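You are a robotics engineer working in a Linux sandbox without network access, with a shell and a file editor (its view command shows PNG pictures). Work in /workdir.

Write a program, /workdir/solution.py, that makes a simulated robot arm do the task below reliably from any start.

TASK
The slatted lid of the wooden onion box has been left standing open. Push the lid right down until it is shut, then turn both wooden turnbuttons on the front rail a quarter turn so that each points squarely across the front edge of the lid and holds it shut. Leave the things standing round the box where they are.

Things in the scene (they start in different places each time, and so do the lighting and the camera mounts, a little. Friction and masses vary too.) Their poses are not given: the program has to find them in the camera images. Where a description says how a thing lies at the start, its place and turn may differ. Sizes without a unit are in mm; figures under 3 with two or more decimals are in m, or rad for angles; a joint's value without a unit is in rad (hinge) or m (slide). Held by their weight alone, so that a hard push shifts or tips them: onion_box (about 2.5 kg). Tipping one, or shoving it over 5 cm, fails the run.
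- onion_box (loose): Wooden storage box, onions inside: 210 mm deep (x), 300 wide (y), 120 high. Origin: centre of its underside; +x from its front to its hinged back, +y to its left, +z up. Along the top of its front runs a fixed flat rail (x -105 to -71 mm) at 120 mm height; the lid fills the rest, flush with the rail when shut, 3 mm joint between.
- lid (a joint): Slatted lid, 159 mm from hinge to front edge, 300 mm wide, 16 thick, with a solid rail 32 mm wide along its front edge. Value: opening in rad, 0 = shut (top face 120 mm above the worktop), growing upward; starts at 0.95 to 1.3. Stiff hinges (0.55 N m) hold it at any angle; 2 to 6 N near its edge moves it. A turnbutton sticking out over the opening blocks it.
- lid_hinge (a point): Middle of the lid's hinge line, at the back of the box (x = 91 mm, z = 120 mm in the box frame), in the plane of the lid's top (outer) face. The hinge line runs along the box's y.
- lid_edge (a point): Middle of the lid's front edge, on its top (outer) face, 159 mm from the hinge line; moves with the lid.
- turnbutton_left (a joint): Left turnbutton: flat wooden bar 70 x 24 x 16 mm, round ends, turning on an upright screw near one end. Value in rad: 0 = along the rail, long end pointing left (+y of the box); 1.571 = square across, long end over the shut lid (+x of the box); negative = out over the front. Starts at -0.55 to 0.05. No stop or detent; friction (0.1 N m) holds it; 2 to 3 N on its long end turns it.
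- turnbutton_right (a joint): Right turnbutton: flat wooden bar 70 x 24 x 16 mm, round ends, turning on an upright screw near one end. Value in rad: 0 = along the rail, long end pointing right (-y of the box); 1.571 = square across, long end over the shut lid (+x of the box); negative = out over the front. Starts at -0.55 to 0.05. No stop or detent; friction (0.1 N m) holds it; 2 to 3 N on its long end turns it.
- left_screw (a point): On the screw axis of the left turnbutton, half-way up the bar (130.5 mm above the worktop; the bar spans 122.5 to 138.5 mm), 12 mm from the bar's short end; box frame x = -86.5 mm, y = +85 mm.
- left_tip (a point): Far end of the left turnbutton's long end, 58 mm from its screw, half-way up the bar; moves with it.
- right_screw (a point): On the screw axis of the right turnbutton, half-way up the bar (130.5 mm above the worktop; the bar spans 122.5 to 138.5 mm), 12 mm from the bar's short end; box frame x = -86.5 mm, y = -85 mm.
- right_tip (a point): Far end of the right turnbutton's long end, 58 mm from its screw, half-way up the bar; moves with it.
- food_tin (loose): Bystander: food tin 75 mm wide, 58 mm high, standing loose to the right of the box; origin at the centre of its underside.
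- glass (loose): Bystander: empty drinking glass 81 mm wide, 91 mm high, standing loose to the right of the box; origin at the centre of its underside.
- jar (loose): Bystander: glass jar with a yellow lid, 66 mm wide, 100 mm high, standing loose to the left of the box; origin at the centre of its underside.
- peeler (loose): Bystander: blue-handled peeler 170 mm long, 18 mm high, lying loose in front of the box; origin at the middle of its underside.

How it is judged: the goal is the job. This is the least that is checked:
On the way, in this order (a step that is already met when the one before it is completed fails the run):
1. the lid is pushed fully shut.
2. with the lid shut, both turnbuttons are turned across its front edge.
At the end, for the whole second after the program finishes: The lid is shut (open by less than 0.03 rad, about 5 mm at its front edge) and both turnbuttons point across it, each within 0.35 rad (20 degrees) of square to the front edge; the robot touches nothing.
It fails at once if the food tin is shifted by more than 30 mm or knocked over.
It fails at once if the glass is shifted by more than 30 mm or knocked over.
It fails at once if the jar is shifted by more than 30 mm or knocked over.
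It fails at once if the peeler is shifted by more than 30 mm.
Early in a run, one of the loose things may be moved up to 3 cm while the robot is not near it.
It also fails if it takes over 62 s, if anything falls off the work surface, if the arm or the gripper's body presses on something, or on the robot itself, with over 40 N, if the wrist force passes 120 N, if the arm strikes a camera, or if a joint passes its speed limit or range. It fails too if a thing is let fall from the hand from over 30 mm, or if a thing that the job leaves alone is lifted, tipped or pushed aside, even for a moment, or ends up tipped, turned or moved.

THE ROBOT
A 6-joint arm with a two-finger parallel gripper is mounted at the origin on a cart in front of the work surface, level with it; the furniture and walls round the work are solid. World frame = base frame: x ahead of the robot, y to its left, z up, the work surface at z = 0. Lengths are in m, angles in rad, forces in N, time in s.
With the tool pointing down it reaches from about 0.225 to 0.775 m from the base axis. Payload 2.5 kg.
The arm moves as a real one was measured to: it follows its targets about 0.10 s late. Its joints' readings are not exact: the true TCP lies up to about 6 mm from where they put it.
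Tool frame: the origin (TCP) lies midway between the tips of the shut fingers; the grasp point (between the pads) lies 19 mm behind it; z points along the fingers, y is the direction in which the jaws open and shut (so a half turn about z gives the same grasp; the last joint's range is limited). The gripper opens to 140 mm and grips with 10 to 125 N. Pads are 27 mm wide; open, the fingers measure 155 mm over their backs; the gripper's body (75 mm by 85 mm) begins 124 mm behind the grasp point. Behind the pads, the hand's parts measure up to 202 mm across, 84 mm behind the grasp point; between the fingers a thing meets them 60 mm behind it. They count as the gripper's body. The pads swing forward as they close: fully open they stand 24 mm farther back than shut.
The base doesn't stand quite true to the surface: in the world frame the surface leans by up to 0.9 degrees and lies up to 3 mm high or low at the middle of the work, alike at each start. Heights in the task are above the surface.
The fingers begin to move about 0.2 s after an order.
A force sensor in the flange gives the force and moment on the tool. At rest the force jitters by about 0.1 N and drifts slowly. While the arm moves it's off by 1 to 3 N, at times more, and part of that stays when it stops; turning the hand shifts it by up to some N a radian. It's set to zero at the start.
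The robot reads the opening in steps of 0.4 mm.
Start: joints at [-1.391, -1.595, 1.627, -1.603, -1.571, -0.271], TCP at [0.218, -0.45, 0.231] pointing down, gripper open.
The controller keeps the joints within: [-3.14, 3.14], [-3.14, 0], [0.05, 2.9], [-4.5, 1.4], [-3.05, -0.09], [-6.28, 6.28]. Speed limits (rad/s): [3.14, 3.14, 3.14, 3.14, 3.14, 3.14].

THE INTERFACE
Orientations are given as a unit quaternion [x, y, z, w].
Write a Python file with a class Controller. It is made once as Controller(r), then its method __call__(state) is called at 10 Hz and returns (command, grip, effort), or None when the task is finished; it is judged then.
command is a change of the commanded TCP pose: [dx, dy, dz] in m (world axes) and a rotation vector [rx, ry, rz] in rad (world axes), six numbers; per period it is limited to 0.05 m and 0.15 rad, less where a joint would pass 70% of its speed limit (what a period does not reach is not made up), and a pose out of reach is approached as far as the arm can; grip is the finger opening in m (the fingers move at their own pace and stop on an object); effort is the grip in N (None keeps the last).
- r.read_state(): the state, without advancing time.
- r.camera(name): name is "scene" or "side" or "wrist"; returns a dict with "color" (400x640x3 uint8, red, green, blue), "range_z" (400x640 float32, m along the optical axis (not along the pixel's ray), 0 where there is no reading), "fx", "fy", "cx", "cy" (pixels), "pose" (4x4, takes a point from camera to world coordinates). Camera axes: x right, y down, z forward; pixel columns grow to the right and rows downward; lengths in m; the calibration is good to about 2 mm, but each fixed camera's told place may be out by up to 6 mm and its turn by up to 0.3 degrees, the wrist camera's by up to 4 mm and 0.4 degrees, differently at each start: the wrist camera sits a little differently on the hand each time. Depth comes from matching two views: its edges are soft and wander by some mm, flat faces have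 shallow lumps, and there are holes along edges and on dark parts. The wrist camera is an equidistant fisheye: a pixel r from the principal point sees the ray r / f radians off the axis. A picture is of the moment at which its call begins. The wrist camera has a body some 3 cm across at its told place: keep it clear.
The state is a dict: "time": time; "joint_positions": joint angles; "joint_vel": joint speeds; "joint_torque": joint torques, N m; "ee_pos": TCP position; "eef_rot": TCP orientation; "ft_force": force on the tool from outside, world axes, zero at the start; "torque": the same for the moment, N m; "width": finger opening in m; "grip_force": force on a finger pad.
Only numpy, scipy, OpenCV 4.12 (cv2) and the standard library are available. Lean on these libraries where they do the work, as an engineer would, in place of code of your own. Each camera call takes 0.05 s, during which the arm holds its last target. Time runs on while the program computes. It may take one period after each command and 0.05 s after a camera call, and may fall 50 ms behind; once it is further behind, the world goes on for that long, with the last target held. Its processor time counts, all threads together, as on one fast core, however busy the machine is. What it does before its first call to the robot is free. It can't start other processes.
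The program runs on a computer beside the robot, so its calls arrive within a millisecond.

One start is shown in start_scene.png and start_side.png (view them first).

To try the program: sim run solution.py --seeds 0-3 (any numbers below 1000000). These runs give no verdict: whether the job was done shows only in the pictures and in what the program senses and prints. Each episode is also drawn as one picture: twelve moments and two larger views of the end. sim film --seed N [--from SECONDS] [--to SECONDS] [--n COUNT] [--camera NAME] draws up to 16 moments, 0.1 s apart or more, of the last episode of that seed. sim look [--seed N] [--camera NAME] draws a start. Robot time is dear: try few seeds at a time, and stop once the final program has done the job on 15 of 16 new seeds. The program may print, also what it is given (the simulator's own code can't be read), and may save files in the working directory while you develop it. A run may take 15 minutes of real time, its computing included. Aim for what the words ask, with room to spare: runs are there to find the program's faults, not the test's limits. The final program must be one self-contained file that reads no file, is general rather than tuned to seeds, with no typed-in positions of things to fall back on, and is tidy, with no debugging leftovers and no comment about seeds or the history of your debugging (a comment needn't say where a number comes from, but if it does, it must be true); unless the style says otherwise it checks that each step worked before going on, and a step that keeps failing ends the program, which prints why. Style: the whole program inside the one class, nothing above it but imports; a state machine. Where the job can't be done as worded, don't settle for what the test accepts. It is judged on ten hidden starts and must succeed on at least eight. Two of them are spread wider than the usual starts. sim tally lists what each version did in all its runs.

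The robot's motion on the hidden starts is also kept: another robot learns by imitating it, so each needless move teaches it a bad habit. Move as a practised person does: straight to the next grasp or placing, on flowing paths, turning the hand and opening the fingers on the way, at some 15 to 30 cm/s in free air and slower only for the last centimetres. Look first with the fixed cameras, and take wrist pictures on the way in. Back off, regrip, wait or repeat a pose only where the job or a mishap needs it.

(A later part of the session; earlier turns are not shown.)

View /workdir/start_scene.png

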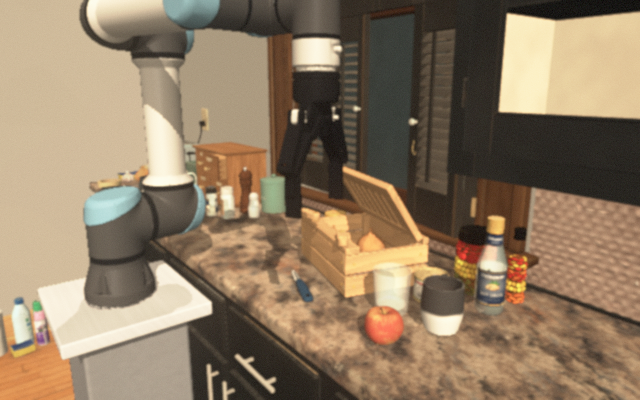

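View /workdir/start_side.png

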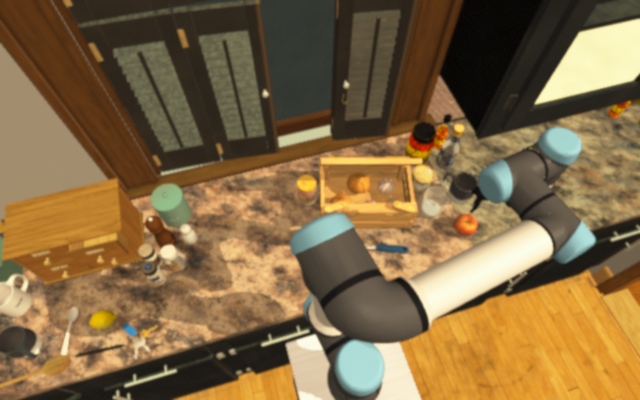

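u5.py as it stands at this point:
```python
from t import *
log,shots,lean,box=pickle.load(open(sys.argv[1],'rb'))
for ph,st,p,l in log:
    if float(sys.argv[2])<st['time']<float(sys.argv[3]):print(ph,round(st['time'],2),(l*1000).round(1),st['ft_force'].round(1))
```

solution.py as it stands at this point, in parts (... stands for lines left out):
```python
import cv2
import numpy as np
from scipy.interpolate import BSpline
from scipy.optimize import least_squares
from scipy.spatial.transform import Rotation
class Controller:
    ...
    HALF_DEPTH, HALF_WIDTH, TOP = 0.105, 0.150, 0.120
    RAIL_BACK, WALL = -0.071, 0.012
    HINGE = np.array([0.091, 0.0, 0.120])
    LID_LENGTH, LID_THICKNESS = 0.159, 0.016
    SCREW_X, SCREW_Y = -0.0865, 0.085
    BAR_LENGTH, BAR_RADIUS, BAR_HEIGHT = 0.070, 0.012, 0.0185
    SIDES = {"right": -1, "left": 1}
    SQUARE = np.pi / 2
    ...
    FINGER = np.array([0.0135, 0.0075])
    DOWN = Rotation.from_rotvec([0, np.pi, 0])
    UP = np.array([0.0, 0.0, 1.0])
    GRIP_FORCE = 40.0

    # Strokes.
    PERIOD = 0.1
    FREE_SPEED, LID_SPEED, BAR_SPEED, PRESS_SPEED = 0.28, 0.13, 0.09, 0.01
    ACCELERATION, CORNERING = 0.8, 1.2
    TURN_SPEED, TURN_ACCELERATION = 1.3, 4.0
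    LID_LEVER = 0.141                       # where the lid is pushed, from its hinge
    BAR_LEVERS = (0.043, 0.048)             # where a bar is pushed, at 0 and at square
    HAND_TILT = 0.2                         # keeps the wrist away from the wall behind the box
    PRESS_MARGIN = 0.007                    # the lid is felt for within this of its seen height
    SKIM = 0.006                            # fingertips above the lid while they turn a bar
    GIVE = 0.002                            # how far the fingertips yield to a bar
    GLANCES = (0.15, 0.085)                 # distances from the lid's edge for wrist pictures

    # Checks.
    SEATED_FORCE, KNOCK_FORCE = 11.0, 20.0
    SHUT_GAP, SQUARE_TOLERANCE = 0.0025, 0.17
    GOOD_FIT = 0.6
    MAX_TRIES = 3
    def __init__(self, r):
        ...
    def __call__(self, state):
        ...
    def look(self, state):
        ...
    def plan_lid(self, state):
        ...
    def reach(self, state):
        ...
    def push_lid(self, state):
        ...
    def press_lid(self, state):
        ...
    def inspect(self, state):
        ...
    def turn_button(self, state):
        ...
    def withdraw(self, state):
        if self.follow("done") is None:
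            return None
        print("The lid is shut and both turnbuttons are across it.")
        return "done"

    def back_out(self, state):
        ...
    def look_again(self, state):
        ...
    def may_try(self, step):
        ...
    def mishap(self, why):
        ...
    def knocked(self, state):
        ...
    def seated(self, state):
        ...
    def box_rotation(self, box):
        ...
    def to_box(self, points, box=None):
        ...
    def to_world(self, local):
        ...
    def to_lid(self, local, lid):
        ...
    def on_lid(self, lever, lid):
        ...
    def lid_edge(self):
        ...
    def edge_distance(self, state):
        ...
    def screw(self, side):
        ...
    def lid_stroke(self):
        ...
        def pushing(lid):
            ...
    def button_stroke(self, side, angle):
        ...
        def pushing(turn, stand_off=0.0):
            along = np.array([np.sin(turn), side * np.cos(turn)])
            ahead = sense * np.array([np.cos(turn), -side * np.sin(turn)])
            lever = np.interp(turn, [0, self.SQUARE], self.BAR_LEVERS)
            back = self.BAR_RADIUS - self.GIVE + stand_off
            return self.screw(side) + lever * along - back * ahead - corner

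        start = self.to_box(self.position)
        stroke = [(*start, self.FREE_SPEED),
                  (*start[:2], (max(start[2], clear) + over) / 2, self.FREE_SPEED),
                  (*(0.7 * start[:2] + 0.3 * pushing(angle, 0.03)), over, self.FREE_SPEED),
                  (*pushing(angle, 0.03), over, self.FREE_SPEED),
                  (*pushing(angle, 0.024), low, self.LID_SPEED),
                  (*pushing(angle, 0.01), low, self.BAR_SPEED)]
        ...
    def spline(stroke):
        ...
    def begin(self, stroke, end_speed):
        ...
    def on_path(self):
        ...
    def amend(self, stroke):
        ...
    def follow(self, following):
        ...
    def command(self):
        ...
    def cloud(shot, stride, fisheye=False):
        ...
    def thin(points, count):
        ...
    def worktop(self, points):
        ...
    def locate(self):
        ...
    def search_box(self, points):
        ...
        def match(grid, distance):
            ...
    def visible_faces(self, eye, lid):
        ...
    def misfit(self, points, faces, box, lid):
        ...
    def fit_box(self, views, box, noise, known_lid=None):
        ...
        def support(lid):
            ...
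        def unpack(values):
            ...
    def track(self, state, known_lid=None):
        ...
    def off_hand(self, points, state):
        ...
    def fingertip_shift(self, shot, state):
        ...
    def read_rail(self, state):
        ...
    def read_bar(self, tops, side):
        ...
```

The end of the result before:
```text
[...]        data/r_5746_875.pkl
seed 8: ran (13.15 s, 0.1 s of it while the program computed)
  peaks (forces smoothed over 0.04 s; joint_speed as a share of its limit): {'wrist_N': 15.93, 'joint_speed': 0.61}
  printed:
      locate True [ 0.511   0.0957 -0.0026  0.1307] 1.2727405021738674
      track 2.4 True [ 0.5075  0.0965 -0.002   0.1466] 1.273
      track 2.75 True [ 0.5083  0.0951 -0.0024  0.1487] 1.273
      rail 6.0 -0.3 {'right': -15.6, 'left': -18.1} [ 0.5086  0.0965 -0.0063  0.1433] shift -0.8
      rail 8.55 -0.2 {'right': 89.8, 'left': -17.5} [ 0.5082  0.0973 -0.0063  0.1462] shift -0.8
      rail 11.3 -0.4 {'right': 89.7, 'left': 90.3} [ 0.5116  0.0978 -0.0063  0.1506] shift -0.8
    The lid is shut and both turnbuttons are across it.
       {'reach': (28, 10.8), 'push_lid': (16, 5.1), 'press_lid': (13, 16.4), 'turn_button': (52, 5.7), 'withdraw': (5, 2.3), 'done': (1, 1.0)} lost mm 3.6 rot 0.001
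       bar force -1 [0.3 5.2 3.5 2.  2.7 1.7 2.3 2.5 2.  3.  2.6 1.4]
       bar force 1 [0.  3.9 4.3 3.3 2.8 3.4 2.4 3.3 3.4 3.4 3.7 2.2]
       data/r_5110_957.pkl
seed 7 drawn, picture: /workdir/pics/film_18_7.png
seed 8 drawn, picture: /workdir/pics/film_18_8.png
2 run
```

```bash
cd /workdir; python3 u5.py data/r_5746_875.pkl 9.3 11.2; python3 - <<'E'
h=open('hook.txt').read()
h=h.replace("            name =","""            a, b = s.shots[0][3], s.r.camera('scene'); L = [s.to_box(s.cloud(c, 1), s.first) for c in (a, b)]; o = []
            for y0 in (-.13, .03):
                o.append(np.diff([np.median(q[(abs(q[:, 0] + .105) < .025) & (q[:, 1] > y0) & (q[:, 1] < y0 + .06) & (q[:, 2] > .025) & (q[:, 2] < .08), 0]) for q in L])[0])
            o.append(np.diff([np.median(q[(abs(q[:, 1] + .15) < .012) & (abs(q[:, 0]) < .08) & (q[:, 2] > .06) & (q[:, 2] < .095), 1]) for q in L])[0])
            print('   box moved mm (front right x, front left x, y)', (np.array(o) * 1000).round(1))
            name =""")
open('hook.txt','w').write(h)
E
cat solution.py hook.txt > dev.py; sim run dev.py --seeds 7; sim run dev.py --seeds 9-12
```

```text
turn_button 9.31 [-105.6   43.1  167.3] [-2.4 -4.9 -0.7]
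turn_button 9.41 [-114.5   68.8  166.2] [-3.3 -4.4  0.2]
turn_button 9.51 [-123.    93.7  163.5] [-2.4 -5.1  0.4]
turn_button 9.61 [-129.9  115.7  157.7] [-3.8 -3.   1. ]
turn_button 9.71 [-133.2  130.   147.5] [-3.5 -2.9  0.6]
turn_button 9.81 [-131.3  135.3  135.5] [-3.6 -4.3 -0.2]
turn_button 9.91 [-124.4  135.9  127.8] [-3.1 -4.3 -0.5]
turn_button 10.01 [-115.1  136.   126.2] [-2.9 -3.6  0.2]
turn_button 10.11 [-106.2  136.6  126. ] [-6.  -1.8  0.9]
turn_button 10.21 [-97.5 137.4 126. ] [-6.1 -0.6  0.4]
turn_button 10.31 [-88.6 136.6 126. ] [-5.3  0.1  0. ]
turn_button 10.41 [-80.1 134.2 126. ] [-4.4  0.3  0.4]
turn_button 10.51 [-72.2 130.1 126. ] [-3.3  0.1 -0.4]
turn_button 10.61 [-65.2 124.5 126. ] [-2.4 -0.2  0.4]
turn_button 10.71 [-59.4 117.7 126. ] [-3.   0.2 -0.2]
turn_button 10.81 [-55.1 110.3 126. ] [-2.8 -0.8 -0.1]
turn_button 10.91 [-53.  105.1 126.4] [-3.4 -2.2 -2.1]
turn_button 11.01 [-52.4 105.4 130.3] [-2.  -4.2 -1.4]
withdraw 11.11 [-58.3 108.  140.2] [-2.8 -4.1 -1.9]
seed 7: ran (13.01 s, 0.11 s of it while the program computed)
  peaks (forces smoothed over 0.04 s; joint_speed as a share of its limit): {'wrist_N': 25.16, 'joint_speed': 0.64}
  printed:
      locate True [ 0.5746  0.0875 -0.002  -0.1196] 1.0766551332406076
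      track 2.41 True [ 0.5723  0.0857 -0.0037 -0.0935] 1.077
      track 2.76 True [ 0.5708  0.0846 -0.0038 -0.0929] 1.077
      rail 5.71 -0.2 {'right': -32.1, 'left': -2.4} [ 0.574   0.0859 -0.0059 -0.1   ] shift -0.8
      rail 8.46 -0.2 {'right': 89.0, 'left': 1.0} [ 0.5727  0.0876 -0.0059 -0.0824] shift -0.8
      rail 11.11 -0.3 {'right': 88.6, 'left': 89.5} [ 0.5778  0.0856 -0.0059 -0.0904] shift -0.8
    The lid is shut and both turnbuttons are across it.
       {'reach': (29, 5.5), 'push_lid': (13, 4.6), 'press_lid': (12, 25.7), 'turn_button': (53, 8.6), 'withdraw': (5, 2.1), 'done': (1, 1.5)} lost mm 3.5 rot 0.001
       bar force -1 [1.2 6.4 3.7 2.7 3.2 3.1 2.7 2.8 2.9 2.3 2.8 2.9 2.6 2. ]
       bar force 1 [0.8 3.8 4.8 5.  4.8 4.5 4.3 4.6 3.6 2.2]
       box moved mm (front right x, front left x, y) [-1.1 -0.3 -0. ]
       data/r_5746_875.pkl
seed 7 drawn, picture: /workdir/pics/film_19_7.png
1 run
seed 9: ran (12.73 s, 0.13 s of it while the program computed)
  peaks (forces smoothed over 0.04 s; joint_speed as a share of its limit): {'wrist_N': 28.14, 'joint_speed': 0.62}
  printed:
      locate True [ 0.5186 -0.0242 -0.0021 -0.1356] 1.2231453605121991
      track 2.03 True [ 0.518  -0.0227 -0.003  -0.1127] 1.223
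      track 2.38 True [ 0.5204 -0.0248 -0.0032 -0.1127] 1.223
      rail 5.63 -0.4 {'right': 0.2, 'left': 2.0} [ 0.5199 -0.0253 -0.0066 -0.1158] shift 1.6
      rail 8.08 -0.4 {'right': 90.1, 'left': -4.2} [ 0.5201 -0.0244 -0.0066 -0.1175] shift 1.6
      rail 10.83 -0.5 {'right': 89.5, 'left': 90.5} [ 0.5238 -0.0249 -0.0065 -0.1087] shift 1.6
    The lid is shut and both turnbuttons are across it.
       {'reach': (25, 6.2), 'push_lid': (15, 4.6), 'press_lid': (13, 28.4), 'turn_button': (51, 5.0), 'withdraw': (5, 1.1), 'done': (1, 0.9)} lost mm 3.6 rot 0.001
       bar force -1 [0.6 4.5 3.6 2.6 2.4 3.1 3.  2.9 2.8 1.7]
       bar force 1 [0.4 0.4 2.5 2.5 2.  2.6 3.  2.4 2.9 2.9 1.8]
       box moved mm (front right x, front left x, y) [-1.  -0.7  1.2]
       data/r_5186_-242.pkl
seed 10: ran (12.2 s, 0.1 s of it while the program computed)
  peaks (forces smoothed over 0.04 s; joint_speed as a share of its limit): {'wrist_N': 26.63, 'joint_speed': 0.59}
  printed:
      locate True [ 0.5468 -0.1446  0.0002 -0.1797] 1.1499162571913983
      track 1.7 True [ 0.5477 -0.1463 -0.0064 -0.159 ] 1.15
      track 2.05 True [ 0.5493 -0.1501 -0.0064 -0.1588] 1.15
      rail 4.9 -0.4 {'right': -6.1, 'left': -28.2} [ 0.548  -0.1469 -0.0065 -0.1637] shift -2.2
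      rail 7.45 -0.3 {'right': 84.8, 'left': -25.6} [ 0.5473 -0.1439 -0.0065 -0.1467] shift -2.2
      rail 10.3 -0.4 {'right': 85.9, 'left': 86.7} [ 0.5518 -0.1463 -0.0064 -0.149 ] shift -2.2
    The lid is shut and both turnbuttons are across it.
       {'reach': (22, 7.6), 'push_lid': (14, 3.8), 'press_lid': (10, 26.5), 'turn_button': (53, 6.4), 'withdraw': (5, 3.8), 'done': (1, 2.3)} lost mm 3.6 rot 0.001
       bar force -1 [3.3 3.6 2.4 3.3 2.5 2.  2.4 2.  1.3 1.3 1.1]
       bar force 1 [0.7 2.7 3.9 3.2 2.  2.3 2.2 2.7 2.8 2.8 3.5 3.9 2.5]
       box moved mm (front right x, front left x, y) [ 0.4 -0.1  0.5]
       data/r_5468_-1446.pkl
seed 11: ran (12.22 s, 0.12 s of it while the program computed)
  peaks (forces smoothed over 0.04 s; joint_speed as a share of its limit): {'wrist_N': 17.19, 'joint_speed': 0.61}
  printed:
      locate True [ 0.5705 -0.0804 -0.0019 -0.0847] 0.985937723193098
      track 1.92 True [ 0.575  -0.0721 -0.0056 -0.0547] 0.986
      track 2.27 True [ 0.577  -0.0752 -0.0054 -0.0566] 0.986
      rail 4.92 -0.2 {'right': -29.3, 'left': -0.1} [ 0.5767 -0.0783 -0.006  -0.0577] shift 1.9
      rail 7.67 -0.3 {'right': 90.0, 'left': 0.0} [ 0.5752 -0.0782 -0.006  -0.0577] shift 1.9
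      rail 10.32 -0.3 {'right': 89.5, 'left': 90.5} [ 0.5798 -0.0777 -0.006  -0.049 ] shift 1.9
    The lid is shut and both turnbuttons are across it.
       {'reach': (24, 5.2), 'push_lid': (12, 5.3), 'press_lid': (10, 17.9), 'turn_button': (53, 6.3), 'withdraw': (5, 1.7), 'done': (1, 1.4)} lost mm 3.5 rot 0.001
       bar force -1 [5.  3.1 3.  3.  3.  2.8 2.3 1.9 2.5 2.8 1.7 2.4 1.9]
       bar force 1 [1.1 4.9 2.2 2.1 2.9 2.8 2.7 3.5 3.3 2.8]
       box moved mm (front right x, front left x, y) [ 0.1 -0.4 -0.1]
       data/r_5705_-804.pkl
seed 12: ran (13.12 s, 0.12 s of it while the program computed)
  peaks (forces smoothed over 0.04 s; joint_speed as a share of its limit): {'wrist_N': 26.0, 'joint_speed': 0.62}
  printed:
      locate True [ 0.533   0.03   -0.0017 -0.0302] 1.097224127915499
      track 2.23 True [ 0.5307  0.0334 -0.0011 -0.0114] 1.097
      track 2.58 True [ 0.5298  0.0323 -0.0011 -0.0101] 1.097
      rail 5.83 -0.3 {'right': -7.8, 'left': -24.1} [ 0.5335  0.0346 -0.0064 -0.0164] shift -0.8
      rail 8.38 -0.2 {'right': 89.6, 'left': -21.4} [ 0.5314  0.0358 -0.0064 -0.0088] shift -0.8
      rail 11.22 -0.4 {'right': 89.5, 'left': 90.5} [ 0.5366  0.035  -0.0063  0.    ] shift -0.8
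    The lid is shut and both turnbuttons are across it.
       {'reach': (26, 5.2), 'push_lid': (14, 3.6), 'press_lid': (15, 28.3), 'turn_button': (53, 5.9), 'withdraw': (5, 2.1), 'done': (1, 0.4)} lost mm 3.6 rot 0.001
       bar force -1 [1.1 5.2 3.6 2.7 2.5 2.9 2.6 2.6 3.1 3.1 1.7]
       bar force 1 [0.5 0.3 5.2 5.8 4.4 4.3 5.5 5.7 5.9 4.4 5.4 4.7 2.5]
       box moved mm (front right x, front left x, y) [-0.2  0.3  0.1]
       data/r_5330_300.pkl
seed 9 drawn, picture: /workdir/pics/film_23_9.png
seed 10 drawn, picture: /workdir/pics/film_23_10.png
seed 11 drawn, picture: /workdir/pics/film_23_11.png
seed 12 drawn, picture: /workdir/pics/film_23_12.png
4 run
```

```bash
cd /workdir; python3 - <<'E'
s=open('solution.py').read()
def rep(a,b,n=1):
    global s
    assert s.count(a)==n,a
    s=s.replace(a,b)
rep("(0.043, 0.048)","(0.041, 0.051)")
rep("pushing(angle, 0.03)","pushing(angle, 0.034)",2);rep("pushing(angle, 0.024)","pushing(angle, 0.028)");rep("pushing(angle, 0.01)","pushing(angle, 0.013)")
rep("PRESS_MARGIN = 0.007","PRESS_MARGIN = 0.006")
rep('''        print("The lid is shut and both turnbuttons are across it.")''','''        angles = ", ".join(f"{name} {np.degrees(self.angles[name]):.0f}" for name in self.SIDES)
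        print(f"The lid is shut and the turnbuttons are across it (degrees: {angles}).")''')
open('solution.py','w').write(s)
E
cat > fc.txt <<'E'
Hook = Controller
class Controller(Hook):
    def button_stroke(s, side, a):
        s.SQUARE = Hook.SQUARE + (.35 if side > 0 and a < 1 else 0)
        o = Hook.button_stroke(s, side, a); s.SQUARE = Hook.SQUARE; return o
E
cat solution.py hook.txt > dev.py; sim run dev.py --seeds 7;  cat solution.py hook.txt fc.txt > dev.py; sim run dev.py --seeds 12; sed -n 1,330p solution.py
```

```text
seed 7: ran (13.01 s, 0.11 s of it while the program computed)
  peaks (forces smoothed over 0.04 s; joint_speed as a share of its limit): {'wrist_N': 24.8, 'joint_speed': 0.64}
  printed:
      locate True [ 0.5746  0.0875 -0.002  -0.1196] 1.0766551332406076
      track 2.41 True [ 0.5721  0.0855 -0.0037 -0.0982] 1.077
      track 2.76 True [ 0.571   0.0843 -0.0038 -0.0971] 1.077
      rail 5.61 -0.2 {'right': -31.7, 'left': 0.1} [ 0.5735  0.0858 -0.0059 -0.0957] shift -0.8
      rail 8.36 -0.2 {'right': 90.2, 'left': -0.2} [ 0.5724  0.0866 -0.0059 -0.1001] shift -0.8
      rail 11.11 -0.3 {'right': 87.3, 'left': 90.8} [ 0.5781  0.0868 -0.0058 -0.0867] shift -0.8
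    The lid is shut and the turnbuttons are across it (degrees: right 87, left 91).
       {'reach': (29, 5.5), 'push_lid': (13, 6.0), 'press_lid': (11, 25.8), 'turn_button': (54, 8.5), 'withdraw': (5, 2.1), 'done': (1, 1.5)} lost mm 3.5 rot 0.001
       bar force -1 [1.  6.1 3.8 3.3 3.3 3.3 3.  2.4 2.5 2.1 1.5 2.  2.1 1. ]
       bar force 1 [0.8 1.2 3.2 3.  3.  3.  2.7 2.6 4.  3.4 2.3]
       box moved mm (front right x, front left x, y) [-0.6 -0.1  0.4]
       data/r_5746_875.pkl
seed 7 drawn, picture: /workdir/pics/film_24_7.png
1 run
seed 12: ran (14.67 s, 0.12 s of it while the program computed)
  peaks (forces smoothed over 0.04 s; joint_speed as a share of its limit): {'wrist_N': 26.16, 'joint_speed': 0.62}
  printed:
      locate True [ 0.533   0.03   -0.0017 -0.0302] 1.097224127915499
      track 2.22 True [ 0.5308  0.0335 -0.0011 -0.0144] 1.097
      track 2.57 True [ 0.529   0.0325 -0.0011 -0.0152] 1.097
      rail 5.72 -0.3 {'right': -8.2, 'left': -23.4} [ 0.5334  0.0346 -0.0064 -0.0142] shift -0.8
      rail 8.27 -0.2 {'right': 89.2, 'left': -21.0} [ 0.5322  0.0358 -0.0064 -0.0002] shift -0.8
      rail 11.32 -0.3 {'right': 89.1, 'left': 106.1} [ 0.5392  0.0247 -0.0063  0.0149] shift -0.8
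      rail 12.77 -0.3 {'right': 90.0, 'left': 90.0} [ 0.5392  0.0247 -0.0063  0.0149] shift -0.8
    The lid is shut and the turnbuttons are across it (degrees: right 90, left 90).
       {'reach': (26, 5.5), 'push_lid': (14, 3.2), 'press_lid': (14, 28.6), 'turn_button': (69, 6.6), 'withdraw': (5, 1.6), 'done': (1, 0.5)} lost mm 3.6 rot 0.001
       bar force -1 [2.3 1.8 4.  2.8 2.  1.8 1.2 2.1 1.5 1.7 1.7 1.2]
       bar force 1 [0.5 0.3 5.7 6.  4.3 4.3 2.9 3.9 3.8 3.5 3.4 2.6 6.7 5.3 1.  4.9 1.8]
       box moved mm (front right x, front left x, y) [ 3.8  0.3 -8.5]
       data/r_5330_300.pkl
seed 12 drawn, picture: /workdir/pics/film_25_12.png
1 run
import cv2
import numpy as np
from scipy.interpolate import BSpline
from scipy.optimize import least_squares
from scipy.spatial.transform import Rotation


class Controller:
    """Shuts the lid of the onion box and turns both turnbuttons across it.

    The shut fingertips do all the pushing, with the wrist camera on the
    robot's side of the hand, where it overlooks the front rail. The states:

        look -> reach -> push_lid -> press_lid -> inspect -> withdraw -> done
                                                   |   ^
                                                   v   |
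                                                turn_button

    After a mishap, back_out retraces the stroke and the job is taken up from a new picture.
    A state's method returns the next state, or None once it has set this
    period's goal for the fingertips.
    """

    # The box, in its own frame.
    HALF_DEPTH, HALF_WIDTH, TOP = 0.105, 0.150, 0.120
    RAIL_BACK, WALL = -0.071, 0.012
    HINGE = np.array([0.091, 0.0, 0.120])
    LID_LENGTH, LID_THICKNESS = 0.159, 0.016
    SCREW_X, SCREW_Y = -0.0865, 0.085
    BAR_LENGTH, BAR_RADIUS, BAR_HEIGHT = 0.070, 0.012, 0.0185
    SIDES = {"right": -1, "left": 1}
    SQUARE = np.pi / 2

    # The shut fingertips: half sizes along the box's x and y, and their turn in the box frame.
    FINGER = np.array([0.0135, 0.0075])
    DOWN = Rotation.from_rotvec([0, np.pi, 0])
    UP = np.array([0.0, 0.0, 1.0])
    GRIP_FORCE = 40.0

    # Strokes.
    PERIOD = 0.1
    FREE_SPEED, LID_SPEED, BAR_SPEED, PRESS_SPEED = 0.28, 0.13, 0.09, 0.01
    ACCELERATION, CORNERING = 0.8, 1.2
    TURN_SPEED, TURN_ACCELERATION = 1.3, 4.0
    LID_LEVER = 0.141                       # where the lid is pushed, from its hinge
    BAR_LEVERS = (0.041, 0.051)             # where a bar is pushed, at 0 and at square
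    HAND_TILT = 0.2                         # keeps the wrist away from the wall behind the box
    PRESS_MARGIN = 0.006                    # the lid is felt for within this of its seen height
    SKIM = 0.006                            # fingertips above the lid while they turn a bar
    GIVE = 0.002                            # how far the fingertips yield to a bar
    GLANCES = (0.15, 0.085)                 # distances from the lid's edge for wrist pictures

    # Checks.
    SEATED_FORCE, KNOCK_FORCE = 11.0, 20.0
    SHUT_GAP, SQUARE_TOLERANCE = 0.0025, 0.17
    GOOD_FIT = 0.6
    MAX_TRIES = 3

    def __init__(self, r):
        self.r = r
        self.phase = "look"
        self.tries = {}
        self.trouble = None
        # What is known of the scene. The box is (x, y, z, yaw) on the leaning worktop.
        self.lean = Rotation.identity()
        self.box = self.lid = None
        self.lid_seated = False
        self.angles = {}
        self.camera_shift = None
        self.free_force = np.zeros(3)
        # The commanded pose, its rates, and the goal for this period.
        self.position = self.rotation = self.goal = None
        self.velocity, self.turn_rate = np.zeros(3), 0.0
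        # The stroke under way.
        self.start = self.path = self.times = self.parameters = None
        self.clock, self.detour, self.trail = 0.0, np.zeros(3), []
        self.glances = []

    def __call__(self, state):
        if self.position is None:
            self.position = np.array(state["ee_pos"], float)
            self.rotation = Rotation.from_quat(state["eef_rot"])
        while self.phase != "done":
            following = getattr(self, self.phase)(state)
            if following is None:
                return self.command(), 0.0, self.GRIP_FORCE
            self.phase = following
        return None

    # ---------------------------------------------------------------- states

    def look(self, state):
        """Finds the box with the fixed cameras."""
        if not self.may_try("find the box"):
            return "done"
        if not self.locate():
            self.trouble = "nothing in the pictures fits its shape"
            return "look"
        return "plan_lid"

    def plan_lid(self, state):
        if not self.may_try("shut the lid"):
            return "done"
        self.lid_seated = False
        self.start = self.position
        self.begin(self.lid_stroke(), self.PRESS_SPEED)
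        self.glances = [d for d in self.GLANCES if d < self.edge_distance(state)]
        return "reach"

    def reach(self, state):
        """Swings over the lid's edge, correcting the stroke from wrist pictures."""
        if self.knocked(state):
            return self.mishap("the hand met something on its way to the lid")
        if self.glances and self.edge_distance(state) < self.glances[0]:
            self.glances.pop(0)
            if self.track(state, self.lid):
                self.amend(self.lid_stroke())
            elif not self.glances:
                return self.mishap("the wrist camera did not find the box")
        if self.to_box(self.position)[2] < self.lid_edge()[2] and self.velocity[2] < 0:
            self.free_force = np.array(state["ft_force"])
            return "push_lid"
        return self.follow("push_lid")

    def push_lid(self, state):
        """Takes the lid down its arc until it is nearly shut."""
        if self.seated(state):
            return "press_lid"
        if self.knocked(state):
            return self.mishap("the lid is blocked")
        return self.follow("press_lid")

    def press_lid(self, state):
        """Presses until the lid meets its seat, which also gives its height by touch."""
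        height = self.to_box(state["ee_pos"])[2] - self.TOP
        if self.lid_seated:
            return "inspect"
        if self.seated(state):
            self.lid_seated = True
            self.box[2] += height
            self.goal = self.position + 0.005 * self.UP
        elif height < -2 * self.PRESS_MARGIN:
            return self.mishap("the lid's seat was not felt")
        else:
            self.goal = self.position - self.PRESS_SPEED * self.PERIOD * self.UP
        return None

    def inspect(self, state):
        """Checks the lid and both turnbuttons, and sets off on what is left to do."""
        gap, angles = self.read_rail(state)
        self.angles.update(angles)
        if gap is not None and gap > self.SHUT_GAP:
            self.trouble = f"its edge stands {gap * 1000:.0f} mm proud"
            self.lid = gap / self.LID_LEVER
            return "plan_lid"
        if gap is None or len(self.angles) < len(self.SIDES):
            self.trouble = "the wrist picture does not show them where they should be"
            return "look_again" if self.may_try("see the rail and its turnbuttons") else "done"
        for name, side in self.SIDES.items():
            if abs(self.angles[name] - self.SQUARE) > self.SQUARE_TOLERANCE:
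                self.trouble = f"it stands at {np.degrees(self.angles[name]):.0f} degrees"
                if not self.may_try(f"turn the {name} turnbutton"):
                    return "done"
                self.begin(self.button_stroke(side, self.angles.pop(name)), self.BAR_SPEED)
                return "turn_button"
        here = self.to_box(self.position)
        self.begin([(*(here + rise * self.UP), self.FREE_SPEED) for rise in (0, 0.03, 0.06)], 0)
        return "withdraw"

    def turn_button(self, state):
        """Goes to a turnbutton, sweeps it round and lifts off it."""
        if self.knocked(state):
            return self.mishap("the fingers met too much resistance at a turnbutton")
        return self.follow("inspect")

    def withdraw(self, state):
        if self.follow("done") is None:
            return None
        angles = ", ".join(f"{name} {np.degrees(self.angles[name]):.0f}" for name in self.SIDES)
        print(f"The lid is shut and the turnbuttons are across it (degrees: {angles}).")
        return "done"

    def back_out(self, state):
        return self.follow("inspect" if self.lid_seated else "look_again")

    def look_again(self, state):
        """Finds the box afresh and takes up the job where it stands."""
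        if not self.track(state):
            return "look"
        return "inspect" if self.lid_seated else "plan_lid"

    # ---------------------------------------------------------------- checks

    def may_try(self, step):
        """Counts a try at a step; says why if there have been too many."""
        self.tries[step] = self.tries.get(step, 0) + 1
        if self.tries[step] > self.MAX_TRIES:
            print(f"Giving up: could not {step}: {self.trouble}.")
        return self.tries[step] <= self.MAX_TRIES

    def mishap(self, why):
        """Starts back along the stroke, at least to its highest point."""
        print(f"Backing out: {why}.")
        self.trouble = why
        trail = self.to_box(np.array(self.trail))
        end = min(np.argmax(trail[:, 2]), max(len(trail) - 4, 0))
        way = [self.to_box(self.position), *trail[end:-1][::-1]]
        way.append(way[-1] + 0.01 * self.UP)
        self.velocity = np.zeros(3)
        self.begin([(*point, self.LID_SPEED) for point in way], 0)
        return "back_out"

    def knocked(self, state):
        return np.linalg.norm(state["ft_force"] - self.free_force) > self.KNOCK_FORCE

    def seated(self, state):
        return (self.to_box(state["ee_pos"])[2] < self.TOP + 2 * self.PRESS_MARGIN
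                and state["ft_force"][2] - self.free_force[2] > self.SEATED_FORCE)

    # -------------------------------------------------------------- geometry

    def box_rotation(self, box):
        return (self.lean * Rotation.from_rotvec([0, 0, box[3]])).as_matrix()

    def to_box(self, points, box=None):
        box = self.box if box is None else box
        return (points - box[:3]) @ self.box_rotation(box)

    def to_world(self, local):
        return local @ self.box_rotation(self.box).T + self.box[:3]

    def to_lid(self, local, lid):
        """Box-frame points in the lid's frame, whose origin is the hinge."""
        c, s = np.cos(lid), np.sin(lid)
        return (local - self.HINGE) @ np.array([[c, 0, s], [0, 1, 0], [-s, 0, c]])

    def on_lid(self, lever, lid):
        return self.HINGE + lever * np.array([-np.cos(lid), 0, np.sin(lid)])

    def lid_edge(self):
        return self.on_lid(self.LID_LENGTH, self.lid)

    def edge_distance(self, state):
        return np.linalg.norm(self.to_box(state["ee_pos"]) - self.lid_edge())

    def screw(self, side):
        return np.array([self.SCREW_X, side * self.SCREW_Y])

    # --------------------------------------------------------------- strokes
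    # A stroke is a list of spline control points (x, y, z, speed) in the box frame.

    def lid_stroke(self):
        """Over the lid's edge, down behind it and along its arc."""
        def pushing(lid):
            return self.on_lid(self.LID_LEVER, lid) + [self.FINGER[0], 0, 0]

        start, edge, behind = self.to_box(self.start), self.lid_edge(), pushing(self.lid + 0.15)
        over = edge[2] + 0.045
        stroke = [(*start, self.FREE_SPEED),
                  (*(0.6 * start[:2] + 0.4 * edge[:2]), over, self.FREE_SPEED),
                  (edge[0] - 0.01, np.clip(start[1], -0.08, 0.08), over, self.FREE_SPEED),
                  (behind[0] + 0.008, np.clip(start[1], -0.02, 0.02), over, self.FREE_SPEED),
                  (*behind, self.LID_SPEED)]
        arc = np.linspace(self.lid + 0.04, self.PRESS_MARGIN / self.LID_LEVER, 9)
        return stroke + [(*pushing(lid), self.LID_SPEED) for lid in arc]

    def button_stroke(self, side, angle):
        """Over to the bar's trailing flank, round until it is square, and up off it.

        The box slides under a few newtons, so one corner of the fingertips pushes far out
        on the bar and creeps outward, where friction helps the turn."""
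        sense = np.sign(self.SQUARE - angle)
        corner = self.FINGER * [1, -sense * side]
        low = self.TOP + self.SKIM
        clear = self.TOP + self.BAR_HEIGHT + 0.012
        over = clear + 0.018

        def pushing(turn, stand_off=0.0):
            along = np.array([np.sin(turn), side * np.cos(turn)])
            ahead = sense * np.array([np.cos(turn), -side * np.sin(turn)])
            lever = np.interp(turn, [0, self.SQUARE], self.BAR_LEVERS)
            back = self.BAR_RADIUS - self.GIVE + stand_off
            return self.screw(side) + lever * along - back * ahead - corner

        start = self.to_box(self.position)
        stroke = [(*start, self.FREE_SPEED),
                  (*start[:2], (max(start[2], clear) + over) / 2, self.FREE_SPEED),
                  (*(0.7 * start[:2] + 0.3 * pushing(angle, 0.034)), over, self.FREE_SPEED),
                  (*pushing(angle, 0.034), over, self.FREE_SPEED),
                  (*pushing(angle, 0.028), low, self.LID_SPEED),
                  (*pushing(angle, 0.013), low, self.BAR_SPEED)]
        stroke += [(*pushing(turn), low, self.BAR_SPEED) for turn in np.linspace(angle, self.SQUARE, 12)]
        # A triple control point takes the spline right to the end of the sweep.
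        stroke += 2 * [stroke[-1]]
        return stroke + [(*pushing(self.SQUARE, 0.005), low + 0.004, self.LID_SPEED),
                         (*pushing(self.SQUARE, 0.005), clear, self.LID_SPEED)]

    @staticmethod
    def spline(stroke):
        count = len(stroke)
        degree = min(3, count - 1)
        knots = np.r_[np.zeros(degree), np.linspace(0, 1, count - degree + 1), np.ones(degree)]
        return BSpline(knots, np.array(stroke), degree)

    def begin(self, stroke, end_speed):
        """Times a stroke within the limits on speed, cornering and acceleration."""
        curve = self.spline(stroke)
        fine = np.linspace(0, 1, 2000)
        run = np.r_[0, np.cumsum(np.linalg.norm(np.diff(curve(fine)[:, :3], axis=0), axis=1))]
        distance, step = np.linspace(0, run[-1], int(run[-1] / 0.0005) + 3, retstep=True)
        self.parameters = np.interp(distance, run, fine)
        samples = curve(self.parameters)
        bend = np.linalg.norm(np.diff(samples[:, :3], 2, axis=0), axis=1) / step ** 2
        square = np.r_[self.velocity @ self.velocity,
                       np.minimum(samples[1:-1, 3] ** 2, self.CORNERING / (bend + 1e-9)),
                       end_speed ** 2]
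        gain = 2 * self.ACCELERATION * distance
        square = np.minimum.accumulate(square - gain) + gain
        square = np.minimum.accumulate((square + gain)[::-1])[::-1] - gain
        speed = np.sqrt(np.maximum(square, 1e-8))
        times = np.r_[0, np.cumsum(2 * step / (speed[1:] + speed[:-1]))]
        self.times = times * np.ceil(times[-1] / self.PERIOD) * self.PERIOD / times[-1]
        self.path = self.to_world(samples[:, :3])
        self.clock, self.detour, self.trail = 0.0, np.zeros(3), [self.position]

    def on_path(self):
        return np.array([np.interp(self.clock, self.times, column) for column in self.path.T])

    def amend(self, stroke):
        """Swaps in a corrected form of the stroke under way; follow eases on to it."""
```

```bash
cd /workdir; python3 - <<'E'
s=open('solution.py').read()
a='''    After a mishap, back_out retraces the stroke and the job is taken up from a new picture.
    A state's method returns the next state, or None once it has set this
    period's goal for the fingertips.
'''
assert a in s
s=s.replace(a,'''    (plan_lid lies between look and reach.) After a mishap, back_out retraces
    the stroke, and inspect or look_again takes the job up from a new picture.
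    A state's method returns the next state, or None once it has set this
    period's goal for the fingertips.
''').replace("(plan_lid lies between look and reach.) After a mishap, back_out retraces\n    the stroke, and inspect or look_again takes the job up from a new picture.","After a mishap, back_out retraces the stroke, and inspect or look_again\n    takes the job up from a new picture.")
a=s.index("        look -> reach");b=s.index("\n    After a mishap")
s=s[:a]+'''        look -> plan_lid -> reach -> push_lid -> press_lid -> inspect -> withdraw -> done
                                                               |   ^
                                                               v   |
                                                            turn_button
'''+s[b:]
open('solution.py','w').write(s)
E
sim run solution.py --seeds 100-107
```

```text
seed 100: ran (12.67 s, 0.12 s of it while the program computed)
  peaks (forces smoothed over 0.04 s; joint_speed as a share of its limit): {'wrist_N': 21.9, 'joint_speed': 0.6}
  printed:
    The lid is shut and the turnbuttons are across it (degrees: right 87, left 90).
seed 101: ran (12.27 s, 0.12 s of it while the program computed)
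  peaks (forces smoothed over 0.04 s; joint_speed as a share of its limit): {'wrist_N': 16.76, 'joint_speed': 0.61}
  printed:
    The lid is shut and the turnbuttons are across it (degrees: right 90, left 90).
seed 102: ran (12.27 s, 0.12 s of it while the program computed)
  peaks (forces smoothed over 0.04 s; joint_speed as a share of its limit): {'wrist_N': 24.97, 'joint_speed': 0.62}
  printed:
    The lid is shut and the turnbuttons are across it (degrees: right 90, left 90).
seed 103: ran (13.17 s, 0.12 s of it while the program computed)
  peaks (forces smoothed over 0.04 s; joint_speed as a share of its limit): {'wrist_N': 18.89, 'joint_speed': 0.6}
  printed:
    The lid is shut and the turnbuttons are across it (degrees: right 88, left 90).
seed 104: ran (12.67 s, 0.12 s of it while the program computed)
  peaks (forces smoothed over 0.04 s; joint_speed as a share of its limit): {'wrist_N': 18.17, 'joint_speed': 0.64}
  printed:
    The lid is shut and the turnbuttons are across it (degrees: right 90, left 90).
seed 105: ran (12.97 s, 0.12 s of it while the program computed)
  peaks (forces smoothed over 0.04 s; joint_speed as a share of its limit): {'wrist_N': 22.59, 'joint_speed': 0.59}
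  printed:
    The lid is shut and the turnbuttons are across it (degrees: right 89, left 89).
seed 106: ran (12.87 s, 0.12 s of it while the program computed)
  peaks (forces smoothed over 0.04 s; joint_speed as a share of its limit): {'wrist_N': 15.85, 'joint_speed': 0.61}
  printed:
    The lid is shut and the turnbuttons are across it (degrees: right 89, left 91).
seed 107: ran (12.48 s, 0.13 s of it while the program computed)
  peaks (forces smoothed over 0.04 s; joint_speed as a share of its limit): {'wrist_N': 20.18, 'joint_speed': 0.63}
  printed:
    The lid is shut and the turnbuttons are across it (degrees: right 86, left 90).
seed 100 drawn, picture: /workdir/pics/film_33_100.png
seed 101 drawn, picture: /workdir/pics/film_33_101.png
seed 102 drawn, picture: /workdir/pics/film_33_102.png
seed 103 drawn, picture: /workdir/pics/film_33_103.png
seed 104 drawn, picture: /workdir/pics/film_33_104.png
seed 105 drawn, picture: /workdir/pics/film_33_105.png
seed 106 drawn, picture: /workdir/pics/film_33_106.png
seed 107 drawn, picture: /workdir/pics/film_33_107.png
8 run
```

```bash
cd /workdir; sim run solution.py --seeds 108-115 | grep -v drawn; sim tally | tail -3; python3 - <<'E'
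import cv2,glob,numpy as np
T=[]
for s in range(100,116):
    im=cv2.imread(glob.glob(f'pics/film_*_{s}.png')[0])[675:]
    t=np.hstack([im[130:330,90:400],im[110:310,750:1050]]);cv2.putText(t,str(s),(3,18),0,.7,(0,255,255),2);T.append(t)
T+=[T[0]*0]*2
cv2.imwrite('a.png',np.vstack([np.hstack(T[i:i+3]) for i in range(0,18,3)]))
E
```

View /workdir/a.png

```text
seed 108: ran (12.4 s, 0.15 s of it while the program computed)
  peaks (forces smoothed over 0.04 s; joint_speed as a share of its limit): {'wrist_N': 12.2, 'joint_speed': 0.61}
  printed:
    The lid is shut and the turnbuttons are across it (degrees: right 90, left 90).
seed 109: ran (13.38 s, 0.13 s of it while the program computed)
  peaks (forces smoothed over 0.04 s; joint_speed as a share of its limit): {'wrist_N': 27.88, 'joint_speed': 0.61}
  printed:
    The lid is shut and the turnbuttons are across it (degrees: right 89, left 91).
seed 110: ran (12.49 s, 0.14 s of it while the program computed)
  peaks (forces smoothed over 0.04 s; joint_speed as a share of its limit): {'wrist_N': 26.78, 'joint_speed': 0.6}
  printed:
    The lid is shut and the turnbuttons are across it (degrees: right 90, left 88).
seed 111: ran (12.77 s, 0.12 s of it while the program computed)
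  peaks (forces smoothed over 0.04 s; joint_speed as a share of its limit): {'wrist_N': 13.61, 'joint_speed': 0.58}
  printed:
    The lid is shut and the turnbuttons are across it (degrees: right 87, left 90).
seed 112: ran (12.66 s, 0.11 s of it while the program computed)
  peaks (forces smoothed over 0.04 s; joint_speed as a share of its limit): {'wrist_N': 11.29, 'joint_speed': 0.64}
  printed:
    The lid is shut and the turnbuttons are across it (degrees: right 89, left 86).
seed 113: ran (12.79 s, 0.14 s of it while the program computed)
  peaks (forces smoothed over 0.04 s; joint_speed as a share of its limit): {'wrist_N': 22.75, 'joint_speed': 0.59}
  printed:
    The lid is shut and the turnbuttons are across it (degrees: right 90, left 90).
seed 114: ran (12.06 s, 0.11 s of it while the program computed)
  peaks (forces smoothed over 0.04 s; joint_speed as a share of its limit): {'wrist_N': 24.8, 'joint_speed': 0.6}
  printed:
    The lid is shut and the turnbuttons are across it (degrees: right 90, left 88).
seed 115: ran (11.97 s, 0.12 s of it while the program computed)
  peaks (forces smoothed over 0.04 s; joint_speed as a share of its limit): {'wrist_N': 21.79, 'joint_speed': 0.61}
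  printed:
    The lid is shut and the turnbuttons are across it (degrees: right 89, left 91).
8 run
version 9, dev.py: 1 runs, on seeds 7; peak wrist force 25 N, highest fall 0 mm, largest shift of a thing to be left alone 0 mm
version 10, dev.py: 1 runs, on seeds 12; peak wrist force 26 N, highest fall 0 mm, largest shift of a thing to be left alone 0 mm
version 11, solution.py as it stands: 16 runs, on seeds 100-115; peak wrist force 28 N, highest fall 0 mm, largest shift of a thing to be left alone 0 mm
```

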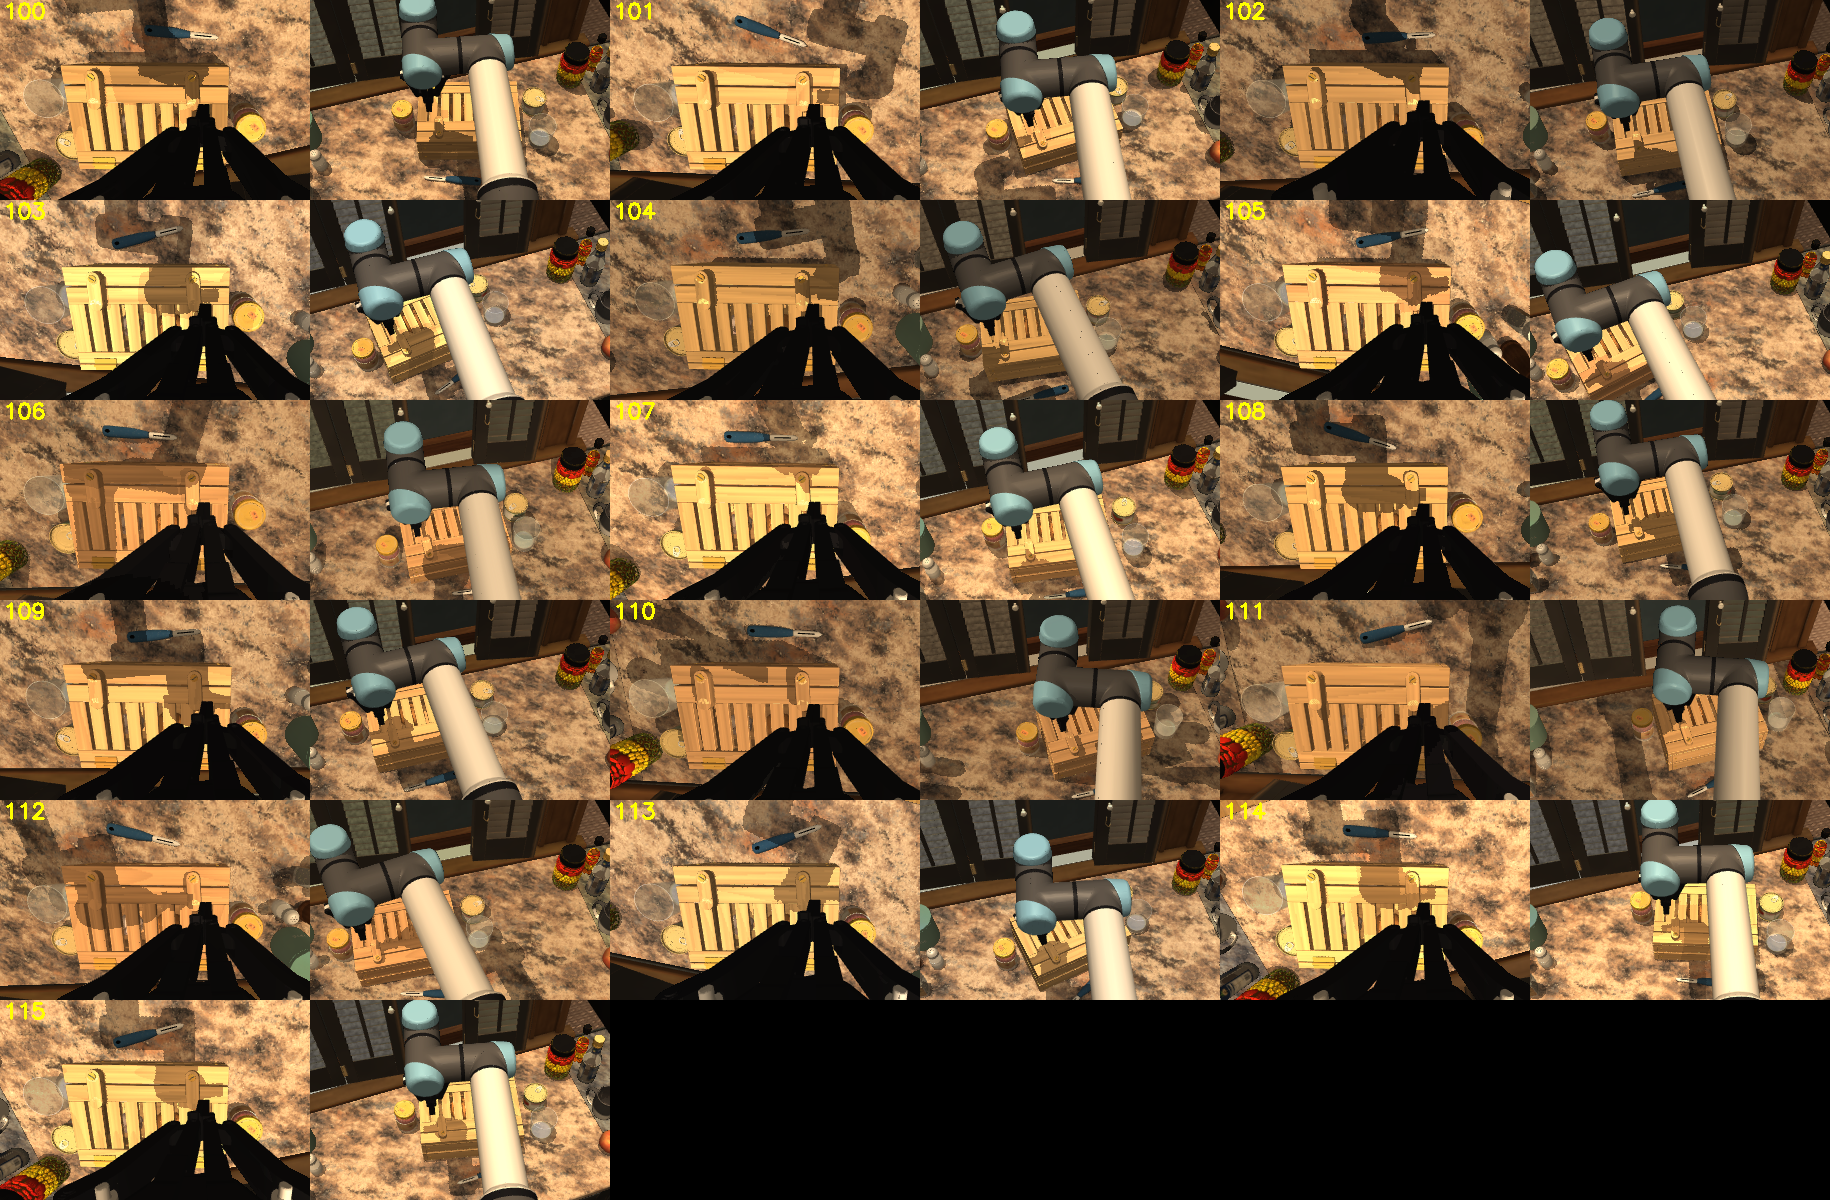

